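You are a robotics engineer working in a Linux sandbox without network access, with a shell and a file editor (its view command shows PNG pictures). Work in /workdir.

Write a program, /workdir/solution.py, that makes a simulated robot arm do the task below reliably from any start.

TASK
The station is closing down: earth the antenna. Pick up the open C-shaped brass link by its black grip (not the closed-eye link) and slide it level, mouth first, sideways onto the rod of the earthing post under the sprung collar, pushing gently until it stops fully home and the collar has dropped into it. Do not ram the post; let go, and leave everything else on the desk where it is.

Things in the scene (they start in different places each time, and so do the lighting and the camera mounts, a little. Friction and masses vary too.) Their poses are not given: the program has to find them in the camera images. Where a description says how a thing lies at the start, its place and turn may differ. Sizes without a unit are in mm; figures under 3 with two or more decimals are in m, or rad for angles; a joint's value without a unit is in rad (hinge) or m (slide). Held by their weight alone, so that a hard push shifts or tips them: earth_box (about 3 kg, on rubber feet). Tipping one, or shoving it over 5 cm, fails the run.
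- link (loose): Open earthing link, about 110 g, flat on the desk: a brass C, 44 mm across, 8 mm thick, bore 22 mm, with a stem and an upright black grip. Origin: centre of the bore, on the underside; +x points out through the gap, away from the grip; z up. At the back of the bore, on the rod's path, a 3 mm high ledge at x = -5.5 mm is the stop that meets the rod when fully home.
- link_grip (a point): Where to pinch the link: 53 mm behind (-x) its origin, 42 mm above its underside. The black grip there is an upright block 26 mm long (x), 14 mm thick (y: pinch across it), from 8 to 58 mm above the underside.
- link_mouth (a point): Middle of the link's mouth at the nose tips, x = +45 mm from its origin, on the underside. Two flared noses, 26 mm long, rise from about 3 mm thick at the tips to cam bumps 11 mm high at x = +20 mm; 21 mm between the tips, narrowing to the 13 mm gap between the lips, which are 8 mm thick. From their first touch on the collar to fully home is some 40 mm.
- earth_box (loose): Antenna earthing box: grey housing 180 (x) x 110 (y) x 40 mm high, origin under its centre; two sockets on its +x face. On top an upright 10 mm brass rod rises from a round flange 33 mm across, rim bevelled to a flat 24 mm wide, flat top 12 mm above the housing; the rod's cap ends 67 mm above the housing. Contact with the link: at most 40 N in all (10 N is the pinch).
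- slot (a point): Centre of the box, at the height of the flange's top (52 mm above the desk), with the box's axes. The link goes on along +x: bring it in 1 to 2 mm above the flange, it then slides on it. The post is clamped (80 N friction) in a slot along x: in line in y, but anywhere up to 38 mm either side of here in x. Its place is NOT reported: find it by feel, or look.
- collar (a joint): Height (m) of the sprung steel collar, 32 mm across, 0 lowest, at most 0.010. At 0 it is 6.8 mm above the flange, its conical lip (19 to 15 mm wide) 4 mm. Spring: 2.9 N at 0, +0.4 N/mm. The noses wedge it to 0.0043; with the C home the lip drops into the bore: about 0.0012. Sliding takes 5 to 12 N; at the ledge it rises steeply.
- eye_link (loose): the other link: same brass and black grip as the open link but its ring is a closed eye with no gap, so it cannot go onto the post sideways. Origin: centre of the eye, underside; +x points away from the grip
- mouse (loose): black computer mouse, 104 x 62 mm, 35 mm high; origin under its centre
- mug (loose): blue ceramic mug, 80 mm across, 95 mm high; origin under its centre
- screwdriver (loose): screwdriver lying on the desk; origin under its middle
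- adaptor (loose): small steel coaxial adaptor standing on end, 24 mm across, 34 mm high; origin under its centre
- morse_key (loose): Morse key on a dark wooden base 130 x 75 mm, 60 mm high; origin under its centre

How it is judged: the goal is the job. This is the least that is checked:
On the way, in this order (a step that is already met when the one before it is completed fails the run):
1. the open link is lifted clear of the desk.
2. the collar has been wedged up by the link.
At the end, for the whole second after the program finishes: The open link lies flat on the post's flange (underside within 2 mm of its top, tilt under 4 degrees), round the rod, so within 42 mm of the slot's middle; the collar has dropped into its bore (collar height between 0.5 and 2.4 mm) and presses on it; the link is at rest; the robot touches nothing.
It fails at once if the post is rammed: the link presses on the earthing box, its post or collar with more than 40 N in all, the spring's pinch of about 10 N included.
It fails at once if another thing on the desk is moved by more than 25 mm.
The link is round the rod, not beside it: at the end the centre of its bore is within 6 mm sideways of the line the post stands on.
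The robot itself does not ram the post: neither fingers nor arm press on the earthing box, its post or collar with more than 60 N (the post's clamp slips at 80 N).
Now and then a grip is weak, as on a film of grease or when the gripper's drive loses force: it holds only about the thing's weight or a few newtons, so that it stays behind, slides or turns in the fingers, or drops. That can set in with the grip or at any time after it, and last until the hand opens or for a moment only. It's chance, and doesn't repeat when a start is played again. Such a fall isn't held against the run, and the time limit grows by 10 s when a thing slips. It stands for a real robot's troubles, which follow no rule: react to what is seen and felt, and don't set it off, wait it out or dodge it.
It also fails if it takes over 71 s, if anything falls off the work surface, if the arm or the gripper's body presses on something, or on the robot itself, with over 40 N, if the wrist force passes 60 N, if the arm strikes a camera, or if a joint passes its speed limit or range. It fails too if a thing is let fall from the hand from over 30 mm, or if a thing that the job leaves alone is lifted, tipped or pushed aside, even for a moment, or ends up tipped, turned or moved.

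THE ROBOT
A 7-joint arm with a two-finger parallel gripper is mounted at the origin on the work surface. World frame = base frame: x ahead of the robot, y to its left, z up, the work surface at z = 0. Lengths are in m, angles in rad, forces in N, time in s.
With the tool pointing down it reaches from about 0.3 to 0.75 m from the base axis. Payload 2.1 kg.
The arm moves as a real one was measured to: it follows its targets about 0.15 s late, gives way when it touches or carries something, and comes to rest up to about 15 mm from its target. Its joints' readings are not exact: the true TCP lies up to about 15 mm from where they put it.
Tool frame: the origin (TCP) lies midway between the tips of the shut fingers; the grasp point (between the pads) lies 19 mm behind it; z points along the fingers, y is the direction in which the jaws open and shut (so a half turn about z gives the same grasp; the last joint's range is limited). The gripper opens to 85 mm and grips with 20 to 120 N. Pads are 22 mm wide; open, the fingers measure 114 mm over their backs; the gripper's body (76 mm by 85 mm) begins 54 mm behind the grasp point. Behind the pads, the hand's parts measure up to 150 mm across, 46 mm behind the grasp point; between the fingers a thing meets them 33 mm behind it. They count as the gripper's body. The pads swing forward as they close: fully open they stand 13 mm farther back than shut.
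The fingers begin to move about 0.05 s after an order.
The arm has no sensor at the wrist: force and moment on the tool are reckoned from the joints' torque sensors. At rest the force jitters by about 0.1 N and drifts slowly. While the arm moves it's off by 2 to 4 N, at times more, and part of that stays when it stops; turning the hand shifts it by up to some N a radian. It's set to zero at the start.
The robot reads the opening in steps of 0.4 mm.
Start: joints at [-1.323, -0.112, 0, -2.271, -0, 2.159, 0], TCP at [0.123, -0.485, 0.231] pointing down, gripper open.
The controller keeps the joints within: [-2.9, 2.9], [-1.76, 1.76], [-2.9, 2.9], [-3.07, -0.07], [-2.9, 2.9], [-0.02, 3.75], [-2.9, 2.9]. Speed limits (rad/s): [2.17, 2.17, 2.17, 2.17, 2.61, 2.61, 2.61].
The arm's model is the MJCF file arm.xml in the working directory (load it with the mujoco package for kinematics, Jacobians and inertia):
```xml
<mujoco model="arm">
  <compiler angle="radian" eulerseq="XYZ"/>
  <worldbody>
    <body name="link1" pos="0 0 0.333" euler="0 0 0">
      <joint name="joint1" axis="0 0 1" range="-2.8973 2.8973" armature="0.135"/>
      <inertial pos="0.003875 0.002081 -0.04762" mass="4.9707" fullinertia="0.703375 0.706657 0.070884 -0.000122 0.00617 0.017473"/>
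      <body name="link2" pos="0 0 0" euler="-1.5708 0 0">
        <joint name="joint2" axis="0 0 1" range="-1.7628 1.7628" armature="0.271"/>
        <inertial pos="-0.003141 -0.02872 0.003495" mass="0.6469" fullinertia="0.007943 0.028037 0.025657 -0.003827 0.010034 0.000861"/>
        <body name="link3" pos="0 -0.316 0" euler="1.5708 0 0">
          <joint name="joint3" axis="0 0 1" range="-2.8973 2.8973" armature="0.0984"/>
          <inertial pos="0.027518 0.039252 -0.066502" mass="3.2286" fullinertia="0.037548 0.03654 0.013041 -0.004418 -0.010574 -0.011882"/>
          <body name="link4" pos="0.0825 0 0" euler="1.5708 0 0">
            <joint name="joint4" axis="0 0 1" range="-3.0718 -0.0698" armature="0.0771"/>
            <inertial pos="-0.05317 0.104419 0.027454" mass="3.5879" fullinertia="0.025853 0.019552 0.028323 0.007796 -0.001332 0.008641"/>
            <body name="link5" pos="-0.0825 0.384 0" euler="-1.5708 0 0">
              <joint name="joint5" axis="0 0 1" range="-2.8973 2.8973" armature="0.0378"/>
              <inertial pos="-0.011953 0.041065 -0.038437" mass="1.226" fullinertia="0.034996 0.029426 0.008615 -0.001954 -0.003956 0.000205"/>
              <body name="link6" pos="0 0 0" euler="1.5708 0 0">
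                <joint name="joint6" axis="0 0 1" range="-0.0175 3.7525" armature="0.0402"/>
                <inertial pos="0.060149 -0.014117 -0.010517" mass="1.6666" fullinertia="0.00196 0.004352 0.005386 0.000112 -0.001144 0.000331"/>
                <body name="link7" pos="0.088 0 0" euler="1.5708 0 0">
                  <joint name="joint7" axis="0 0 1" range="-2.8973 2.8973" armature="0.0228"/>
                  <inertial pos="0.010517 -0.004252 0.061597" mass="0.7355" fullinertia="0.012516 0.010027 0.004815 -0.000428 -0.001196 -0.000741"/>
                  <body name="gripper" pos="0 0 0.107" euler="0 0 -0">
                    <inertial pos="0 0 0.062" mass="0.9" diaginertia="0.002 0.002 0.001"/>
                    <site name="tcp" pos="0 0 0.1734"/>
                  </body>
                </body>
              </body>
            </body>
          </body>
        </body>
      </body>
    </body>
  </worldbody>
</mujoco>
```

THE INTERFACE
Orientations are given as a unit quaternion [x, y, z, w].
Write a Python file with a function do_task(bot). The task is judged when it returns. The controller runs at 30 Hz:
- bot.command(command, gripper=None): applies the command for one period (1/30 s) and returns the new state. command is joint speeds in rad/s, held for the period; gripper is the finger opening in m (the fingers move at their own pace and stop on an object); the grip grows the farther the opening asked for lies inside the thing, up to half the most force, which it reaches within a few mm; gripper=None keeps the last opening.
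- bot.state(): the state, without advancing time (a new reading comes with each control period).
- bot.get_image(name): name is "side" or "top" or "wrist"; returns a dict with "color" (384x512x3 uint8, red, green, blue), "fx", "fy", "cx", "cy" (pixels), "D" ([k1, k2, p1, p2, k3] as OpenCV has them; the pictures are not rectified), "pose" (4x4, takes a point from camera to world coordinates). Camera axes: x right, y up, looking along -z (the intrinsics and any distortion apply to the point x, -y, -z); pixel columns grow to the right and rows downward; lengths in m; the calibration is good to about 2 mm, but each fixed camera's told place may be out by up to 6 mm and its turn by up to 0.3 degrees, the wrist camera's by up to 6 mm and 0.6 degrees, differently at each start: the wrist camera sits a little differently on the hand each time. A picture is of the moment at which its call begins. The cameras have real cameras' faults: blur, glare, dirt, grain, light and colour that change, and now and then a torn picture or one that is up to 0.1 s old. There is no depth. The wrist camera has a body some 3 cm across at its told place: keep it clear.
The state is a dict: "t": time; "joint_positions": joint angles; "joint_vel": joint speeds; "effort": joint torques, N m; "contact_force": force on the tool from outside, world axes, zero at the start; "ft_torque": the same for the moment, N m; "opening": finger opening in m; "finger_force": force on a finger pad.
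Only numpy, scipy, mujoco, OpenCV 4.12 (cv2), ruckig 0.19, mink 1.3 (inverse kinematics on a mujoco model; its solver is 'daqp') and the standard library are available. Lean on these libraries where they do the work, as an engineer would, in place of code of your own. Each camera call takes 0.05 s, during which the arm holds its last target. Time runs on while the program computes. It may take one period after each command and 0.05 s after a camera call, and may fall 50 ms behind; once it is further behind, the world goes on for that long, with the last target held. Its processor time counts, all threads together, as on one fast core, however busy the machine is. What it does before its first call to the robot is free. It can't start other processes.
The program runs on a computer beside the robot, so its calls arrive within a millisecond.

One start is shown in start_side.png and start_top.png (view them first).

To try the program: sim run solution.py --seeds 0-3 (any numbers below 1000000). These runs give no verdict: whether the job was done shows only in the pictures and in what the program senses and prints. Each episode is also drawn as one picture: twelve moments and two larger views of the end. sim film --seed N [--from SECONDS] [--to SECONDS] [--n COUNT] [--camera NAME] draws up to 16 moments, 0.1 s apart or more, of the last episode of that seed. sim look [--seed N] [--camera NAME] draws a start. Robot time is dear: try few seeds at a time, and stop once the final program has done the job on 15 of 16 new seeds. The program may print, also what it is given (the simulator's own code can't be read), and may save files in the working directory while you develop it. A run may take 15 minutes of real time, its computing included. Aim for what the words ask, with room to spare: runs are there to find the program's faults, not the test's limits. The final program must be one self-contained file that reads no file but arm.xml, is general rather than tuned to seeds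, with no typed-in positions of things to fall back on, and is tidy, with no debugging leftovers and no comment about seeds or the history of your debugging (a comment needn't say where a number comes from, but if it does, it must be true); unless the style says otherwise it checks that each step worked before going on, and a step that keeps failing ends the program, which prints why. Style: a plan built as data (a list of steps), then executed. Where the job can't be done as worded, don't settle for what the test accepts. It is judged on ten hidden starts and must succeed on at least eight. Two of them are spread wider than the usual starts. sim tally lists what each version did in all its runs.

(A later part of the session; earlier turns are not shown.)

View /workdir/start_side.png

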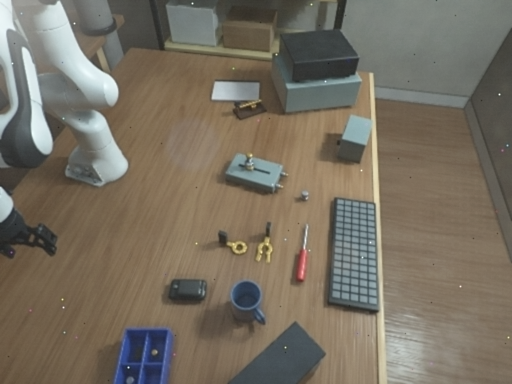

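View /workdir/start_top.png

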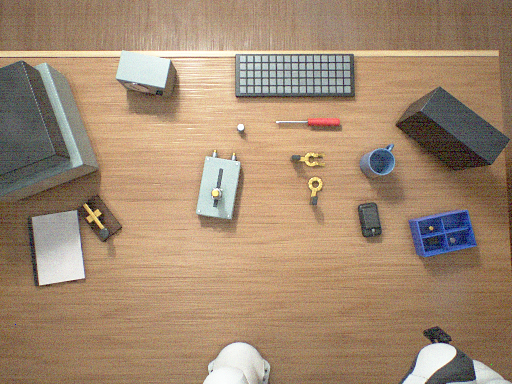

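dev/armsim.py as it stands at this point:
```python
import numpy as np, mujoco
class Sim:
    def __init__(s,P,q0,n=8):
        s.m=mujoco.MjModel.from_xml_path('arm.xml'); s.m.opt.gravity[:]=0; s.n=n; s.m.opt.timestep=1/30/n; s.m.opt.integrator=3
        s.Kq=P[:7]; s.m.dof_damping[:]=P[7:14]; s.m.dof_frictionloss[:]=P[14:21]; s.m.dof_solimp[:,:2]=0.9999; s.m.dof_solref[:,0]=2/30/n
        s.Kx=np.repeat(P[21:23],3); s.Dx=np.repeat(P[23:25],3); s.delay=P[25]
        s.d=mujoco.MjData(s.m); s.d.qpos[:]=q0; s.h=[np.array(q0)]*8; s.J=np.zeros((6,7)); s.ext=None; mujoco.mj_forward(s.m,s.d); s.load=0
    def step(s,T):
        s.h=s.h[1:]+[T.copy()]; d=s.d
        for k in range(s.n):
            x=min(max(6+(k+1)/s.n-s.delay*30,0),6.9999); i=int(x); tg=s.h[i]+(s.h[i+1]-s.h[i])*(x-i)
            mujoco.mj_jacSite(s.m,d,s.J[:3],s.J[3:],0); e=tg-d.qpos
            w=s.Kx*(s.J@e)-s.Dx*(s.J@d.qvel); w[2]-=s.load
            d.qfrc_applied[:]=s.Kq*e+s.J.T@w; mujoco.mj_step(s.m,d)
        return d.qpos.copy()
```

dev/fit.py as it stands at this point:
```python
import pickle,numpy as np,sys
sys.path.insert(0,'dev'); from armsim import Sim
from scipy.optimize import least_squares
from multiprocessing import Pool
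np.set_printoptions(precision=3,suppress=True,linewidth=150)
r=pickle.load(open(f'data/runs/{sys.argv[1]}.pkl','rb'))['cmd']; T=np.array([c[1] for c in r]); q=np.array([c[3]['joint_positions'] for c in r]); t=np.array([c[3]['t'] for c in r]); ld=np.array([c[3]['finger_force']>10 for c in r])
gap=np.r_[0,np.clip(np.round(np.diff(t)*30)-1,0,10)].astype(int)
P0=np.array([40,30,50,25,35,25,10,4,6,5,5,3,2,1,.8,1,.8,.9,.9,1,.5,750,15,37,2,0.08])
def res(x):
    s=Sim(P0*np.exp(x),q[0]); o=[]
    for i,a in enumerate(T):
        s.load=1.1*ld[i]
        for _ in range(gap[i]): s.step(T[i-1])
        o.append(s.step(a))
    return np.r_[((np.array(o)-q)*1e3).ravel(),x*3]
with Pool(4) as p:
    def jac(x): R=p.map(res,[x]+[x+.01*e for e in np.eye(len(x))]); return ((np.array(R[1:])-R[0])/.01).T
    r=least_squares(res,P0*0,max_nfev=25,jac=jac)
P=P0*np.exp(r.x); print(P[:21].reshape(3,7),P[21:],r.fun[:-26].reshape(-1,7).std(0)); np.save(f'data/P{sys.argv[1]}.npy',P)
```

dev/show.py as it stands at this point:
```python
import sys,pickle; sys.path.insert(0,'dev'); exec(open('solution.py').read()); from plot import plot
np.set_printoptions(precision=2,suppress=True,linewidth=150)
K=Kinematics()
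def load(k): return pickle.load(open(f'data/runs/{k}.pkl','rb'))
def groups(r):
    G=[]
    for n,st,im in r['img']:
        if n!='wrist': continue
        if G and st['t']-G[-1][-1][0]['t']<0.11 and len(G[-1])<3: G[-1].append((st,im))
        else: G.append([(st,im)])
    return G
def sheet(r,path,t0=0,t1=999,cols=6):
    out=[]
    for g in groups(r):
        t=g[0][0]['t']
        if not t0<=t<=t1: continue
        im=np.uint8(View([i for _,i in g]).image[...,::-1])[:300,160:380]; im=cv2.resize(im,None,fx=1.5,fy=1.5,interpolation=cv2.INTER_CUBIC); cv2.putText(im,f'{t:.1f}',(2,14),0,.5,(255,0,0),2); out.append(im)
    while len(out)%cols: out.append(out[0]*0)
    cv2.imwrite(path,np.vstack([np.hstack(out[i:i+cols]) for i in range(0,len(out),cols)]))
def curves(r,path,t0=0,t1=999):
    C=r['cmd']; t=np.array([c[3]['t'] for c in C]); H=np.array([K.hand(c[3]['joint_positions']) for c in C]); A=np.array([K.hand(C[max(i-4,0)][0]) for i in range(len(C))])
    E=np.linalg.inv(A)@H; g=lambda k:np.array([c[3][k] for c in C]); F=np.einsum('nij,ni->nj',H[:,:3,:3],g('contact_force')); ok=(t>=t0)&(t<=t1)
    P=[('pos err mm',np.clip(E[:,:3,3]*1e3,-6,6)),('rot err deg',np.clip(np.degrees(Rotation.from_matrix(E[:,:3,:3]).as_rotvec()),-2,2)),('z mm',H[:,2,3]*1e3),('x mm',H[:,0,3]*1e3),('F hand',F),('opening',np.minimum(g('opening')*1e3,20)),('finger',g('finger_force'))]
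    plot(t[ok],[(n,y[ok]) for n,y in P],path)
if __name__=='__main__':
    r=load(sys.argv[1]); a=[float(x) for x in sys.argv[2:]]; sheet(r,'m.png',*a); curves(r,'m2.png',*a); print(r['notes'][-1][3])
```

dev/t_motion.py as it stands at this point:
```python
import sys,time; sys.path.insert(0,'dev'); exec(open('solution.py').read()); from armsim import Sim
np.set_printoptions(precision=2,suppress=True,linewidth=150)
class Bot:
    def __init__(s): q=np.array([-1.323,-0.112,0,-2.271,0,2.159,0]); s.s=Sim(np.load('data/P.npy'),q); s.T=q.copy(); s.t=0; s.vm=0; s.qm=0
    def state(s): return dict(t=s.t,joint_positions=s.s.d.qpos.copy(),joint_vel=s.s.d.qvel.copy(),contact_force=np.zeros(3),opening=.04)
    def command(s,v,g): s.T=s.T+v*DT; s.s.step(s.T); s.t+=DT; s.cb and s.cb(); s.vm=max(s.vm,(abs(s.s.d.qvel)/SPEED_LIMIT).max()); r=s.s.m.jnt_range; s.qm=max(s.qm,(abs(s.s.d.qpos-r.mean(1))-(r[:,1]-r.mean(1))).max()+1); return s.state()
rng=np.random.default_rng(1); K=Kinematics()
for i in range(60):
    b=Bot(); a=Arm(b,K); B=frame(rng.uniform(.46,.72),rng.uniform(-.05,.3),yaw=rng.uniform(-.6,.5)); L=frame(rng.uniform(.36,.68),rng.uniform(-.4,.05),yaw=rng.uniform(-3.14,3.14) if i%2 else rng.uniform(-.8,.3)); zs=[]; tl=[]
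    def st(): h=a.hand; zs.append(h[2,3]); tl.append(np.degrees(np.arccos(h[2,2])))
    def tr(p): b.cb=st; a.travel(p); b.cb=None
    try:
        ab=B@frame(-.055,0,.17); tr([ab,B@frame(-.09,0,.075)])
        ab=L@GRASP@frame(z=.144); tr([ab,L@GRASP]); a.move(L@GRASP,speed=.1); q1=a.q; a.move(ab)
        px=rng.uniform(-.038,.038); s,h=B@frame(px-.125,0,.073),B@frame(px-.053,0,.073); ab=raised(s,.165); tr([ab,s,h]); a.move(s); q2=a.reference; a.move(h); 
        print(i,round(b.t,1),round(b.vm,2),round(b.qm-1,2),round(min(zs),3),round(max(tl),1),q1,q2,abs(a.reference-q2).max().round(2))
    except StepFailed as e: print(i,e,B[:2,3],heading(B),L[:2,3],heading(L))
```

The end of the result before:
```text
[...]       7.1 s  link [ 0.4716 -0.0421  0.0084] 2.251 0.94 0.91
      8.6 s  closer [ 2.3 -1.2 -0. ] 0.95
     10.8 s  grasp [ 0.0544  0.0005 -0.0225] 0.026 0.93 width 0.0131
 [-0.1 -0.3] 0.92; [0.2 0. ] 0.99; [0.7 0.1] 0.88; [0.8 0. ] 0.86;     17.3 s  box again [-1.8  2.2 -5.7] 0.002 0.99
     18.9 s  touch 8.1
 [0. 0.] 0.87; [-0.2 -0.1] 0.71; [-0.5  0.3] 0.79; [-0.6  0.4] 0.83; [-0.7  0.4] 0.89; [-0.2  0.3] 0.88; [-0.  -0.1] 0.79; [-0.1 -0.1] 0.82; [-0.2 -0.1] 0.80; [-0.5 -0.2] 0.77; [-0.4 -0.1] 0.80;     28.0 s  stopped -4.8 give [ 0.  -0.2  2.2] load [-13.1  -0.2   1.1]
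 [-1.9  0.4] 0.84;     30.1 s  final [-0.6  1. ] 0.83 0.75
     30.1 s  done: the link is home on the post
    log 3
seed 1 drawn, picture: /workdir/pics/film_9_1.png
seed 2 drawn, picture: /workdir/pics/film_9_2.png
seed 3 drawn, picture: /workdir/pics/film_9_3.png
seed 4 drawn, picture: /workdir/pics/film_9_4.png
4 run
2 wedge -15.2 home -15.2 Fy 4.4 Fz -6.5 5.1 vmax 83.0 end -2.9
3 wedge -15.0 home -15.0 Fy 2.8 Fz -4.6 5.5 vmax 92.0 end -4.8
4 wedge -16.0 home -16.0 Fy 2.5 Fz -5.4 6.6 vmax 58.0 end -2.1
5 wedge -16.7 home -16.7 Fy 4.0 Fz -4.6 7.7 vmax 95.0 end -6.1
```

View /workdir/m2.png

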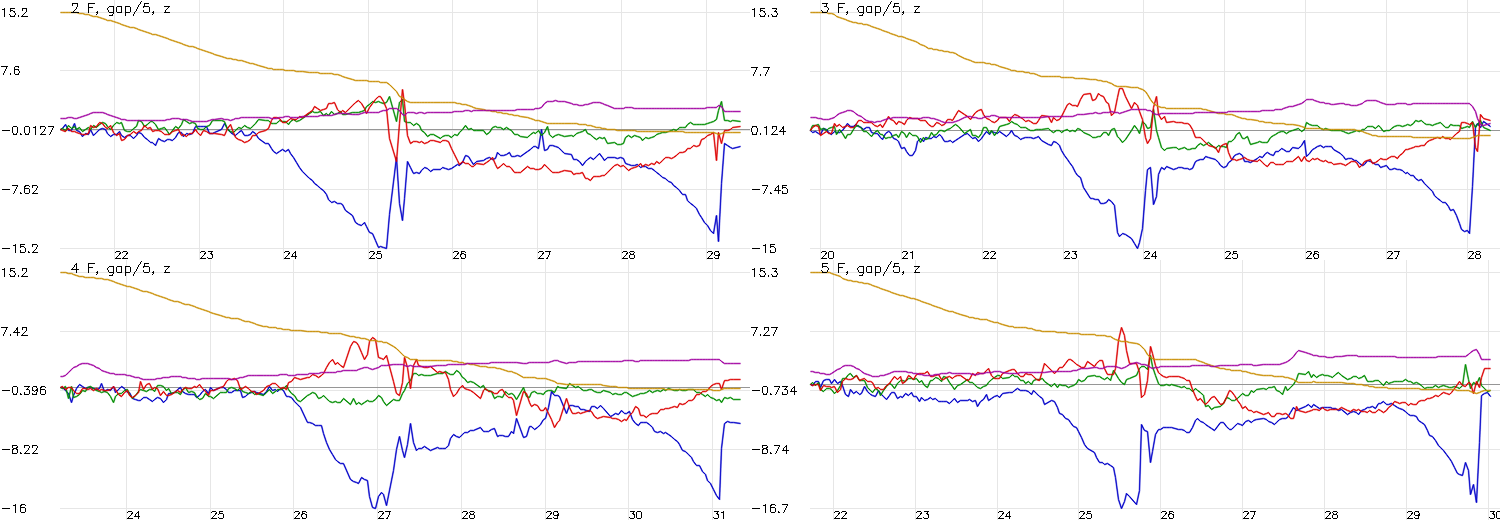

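```bash
cd /workdir; python dev/show.py 5 28; sed -i 's/mujoco.mj_jacSite(s.m,d,s.J\[:3\],s.J\[3:\],0); e=/mujoco.mj_jac(s.m,d,s.J[:3],s.J[3:],d.site_xpos[0]-s.off*d.site_xmat[0].reshape(3,3)[:,2],8); e=/; s/s.delay=P\[25\]/s.delay=P[25]; s.off=P[26] if len(P)>26 else 0/' dev/armsim.py
sed -i "s/750,15,37,2,0.08\])/750,15,37,2,0.08,0.1734])/; s/r.fun\[:-26\]/r.fun[:-27]/; s/\['cmd'\]; T=/['cmd']; r=[c for c in r if c[3]['t']<19.5]; T=/" dev/fit.py; for k in 4 3; do OMP_NUM_THREADS=1 python dev/fit.py $k; done
```

View /workdir/m.png

View /workdir/pics/film_9_2.png

```text
[-0. -0.  0.]
[[53.77  44.252 34.587 14.49  28.918 29.607  6.996]
 [ 5.182  8.325  4.118  2.304  3.099  1.922  0.791]
 [ 1.078  1.082  0.47   1.005  0.66   0.961  0.267]] [639.494   8.902  28.731   1.023   0.079   0.161] [0.638 1.491 0.897 1.304 1.781 2.545 2.066]
[[44.324 30.503 36.399 21.283 35.699 24.615 11.065]
 [ 4.546  5.783  6.215  4.318  3.425  1.84   1.115]
 [ 0.816  1.057  0.635  0.802  0.801  0.84   0.392]] [607.998   6.093  33.043   0.976   0.07    0.174] [0.617 1.385 0.725 0.977 1.196 2.972 1.671]
```

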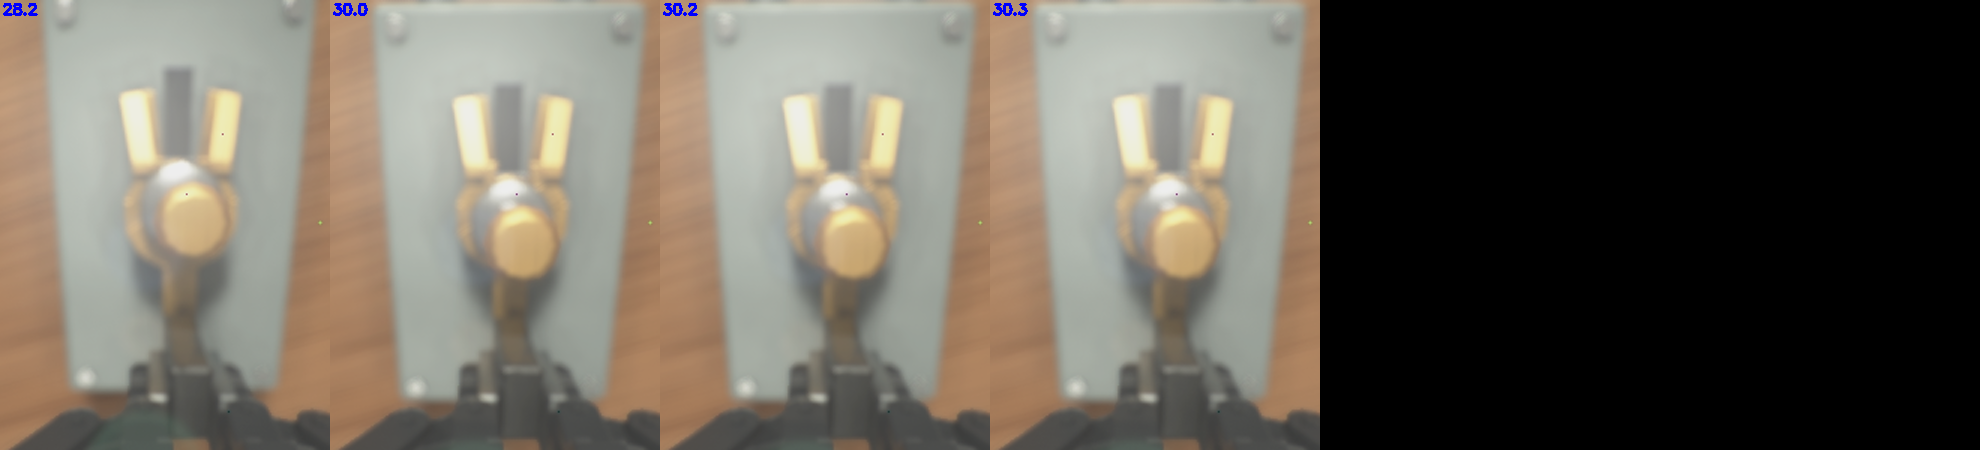

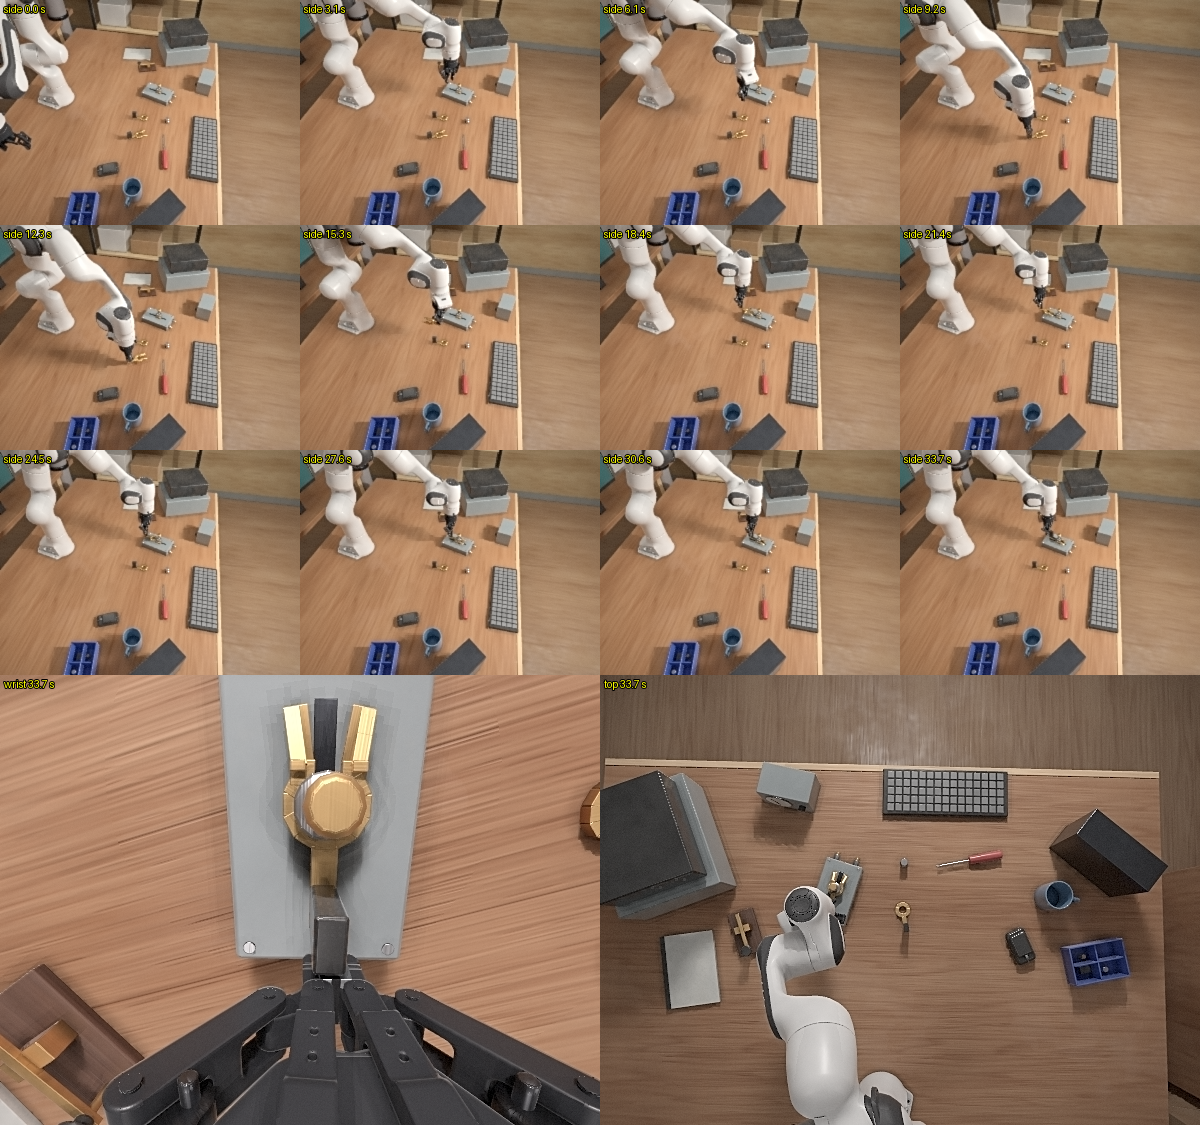

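```bash
cd /workdir; cat > dev/fit.py <<'E'
import pickle,numpy as np,sys
sys.path.insert(0,'dev'); from armsim import Sim
from scipy.optimize import least_squares
from multiprocessing import Pool
np.set_printoptions(precision=3,suppress=True,linewidth=150)
D=[]
for k in sys.argv[1:]:
    r=[c for c in pickle.load(open(f'data/runs/{k}.pkl','rb'))['cmd'] if c[3]['t']<18.5]; t=np.array([c[3]['t'] for c in r])
    D.append((np.array([c[1] for c in r]),np.array([c[3]['joint_positions'] for c in r]),np.array([c[3]['finger_force']>10 for c in r]),np.r_[0,np.clip(np.round(np.diff(t)*30)-1,0,10)].astype(int)))
P0=np.array([40,30,50,25,35,25,10,4,6,5,5,3,2,1,.9,1,.6,.9,.8,.9,.35,620,8,32,1,0.07])
def res(x):
    R=[]
    for T,q,ld,gap in D:
        s=Sim(np.r_[P0*np.exp(x),.1734],q[0]); o=[]
        for i,a in enumerate(T):
            s.load=1.1*ld[i]
            for _ in range(gap[i]): s.step(T[i-1])
            o.append(s.step(a))
        R.append(((np.array(o)-q)*1e3).ravel())
    return np.r_[np.concatenate(R),x*30]
with Pool(4) as p:
    def jac(x): R=p.map(res,[x]+[x+.01*e for e in np.eye(len(x))]); return ((np.array(R[1:])-R[0])/.01).T
    r=least_squares(res,P0*0,max_nfev=12,jac=jac)
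P=P0*np.exp(r.x); print(P[:21].reshape(3,7),P[21:],r.fun[:-26].reshape(-1,7).std(0)); np.save('data/P.npy',np.r_[P,.1734])
E
OMP_NUM_THREADS=1 python dev/fit.py 2 3 4 5
cat > dev/r4.py <<'E'
exec(open('dev/show.py').read().split("if __name__")[0])
r=load(5); g=groups(r)[-1]; j=Job.__new__(Job); vars(j).update([n for n in r['notes'] if 'failed' in n[1]][0][2]); v=View([i for _,i in g],r['notes'][-1][3])
for gap in np.arange(-5,26,2.5):
    f=fit_link(v,j.on_slot(gap*MM,FLANGE_TOP),j.post_shadow(v)); print(gap,round(j.gap(f.pose)*1e3,1),round(f.support,2),round(link_likeness(v,f.pose),2))
E
python dev/r4.py
```

```text
[[44.973 34.205 37.458 17.321 32.13  27.434  7.265]
 [ 4.53   6.223  4.55   4.165  3.05   2.04   0.76 ]
 [ 0.792  1.055  0.636  0.836  0.736  0.894  0.298]] [627.619   8.453  31.829   1.089   0.075] [0.947 1.335 1.203 1.183 1.61  3.024 1.811]
-5.0 0.1 0.84 0.25
-2.5 0.1 0.86 0.25
0.0 0.1 0.87 0.25
2.5 0.2 0.87 0.25
5.0 9.9 0.71 0.0
7.5 10.1 0.7 0.0
10.0 11.2 0.68 0.0
12.5 13.5 0.74 0.0
15.0 19.1 0.0 0.0
17.5 19.6 0.0 0.03
20.0 19.8 0.88 0.04
22.5 19.8 0.93 0.04
25.0 19.8 0.0 0.04
```

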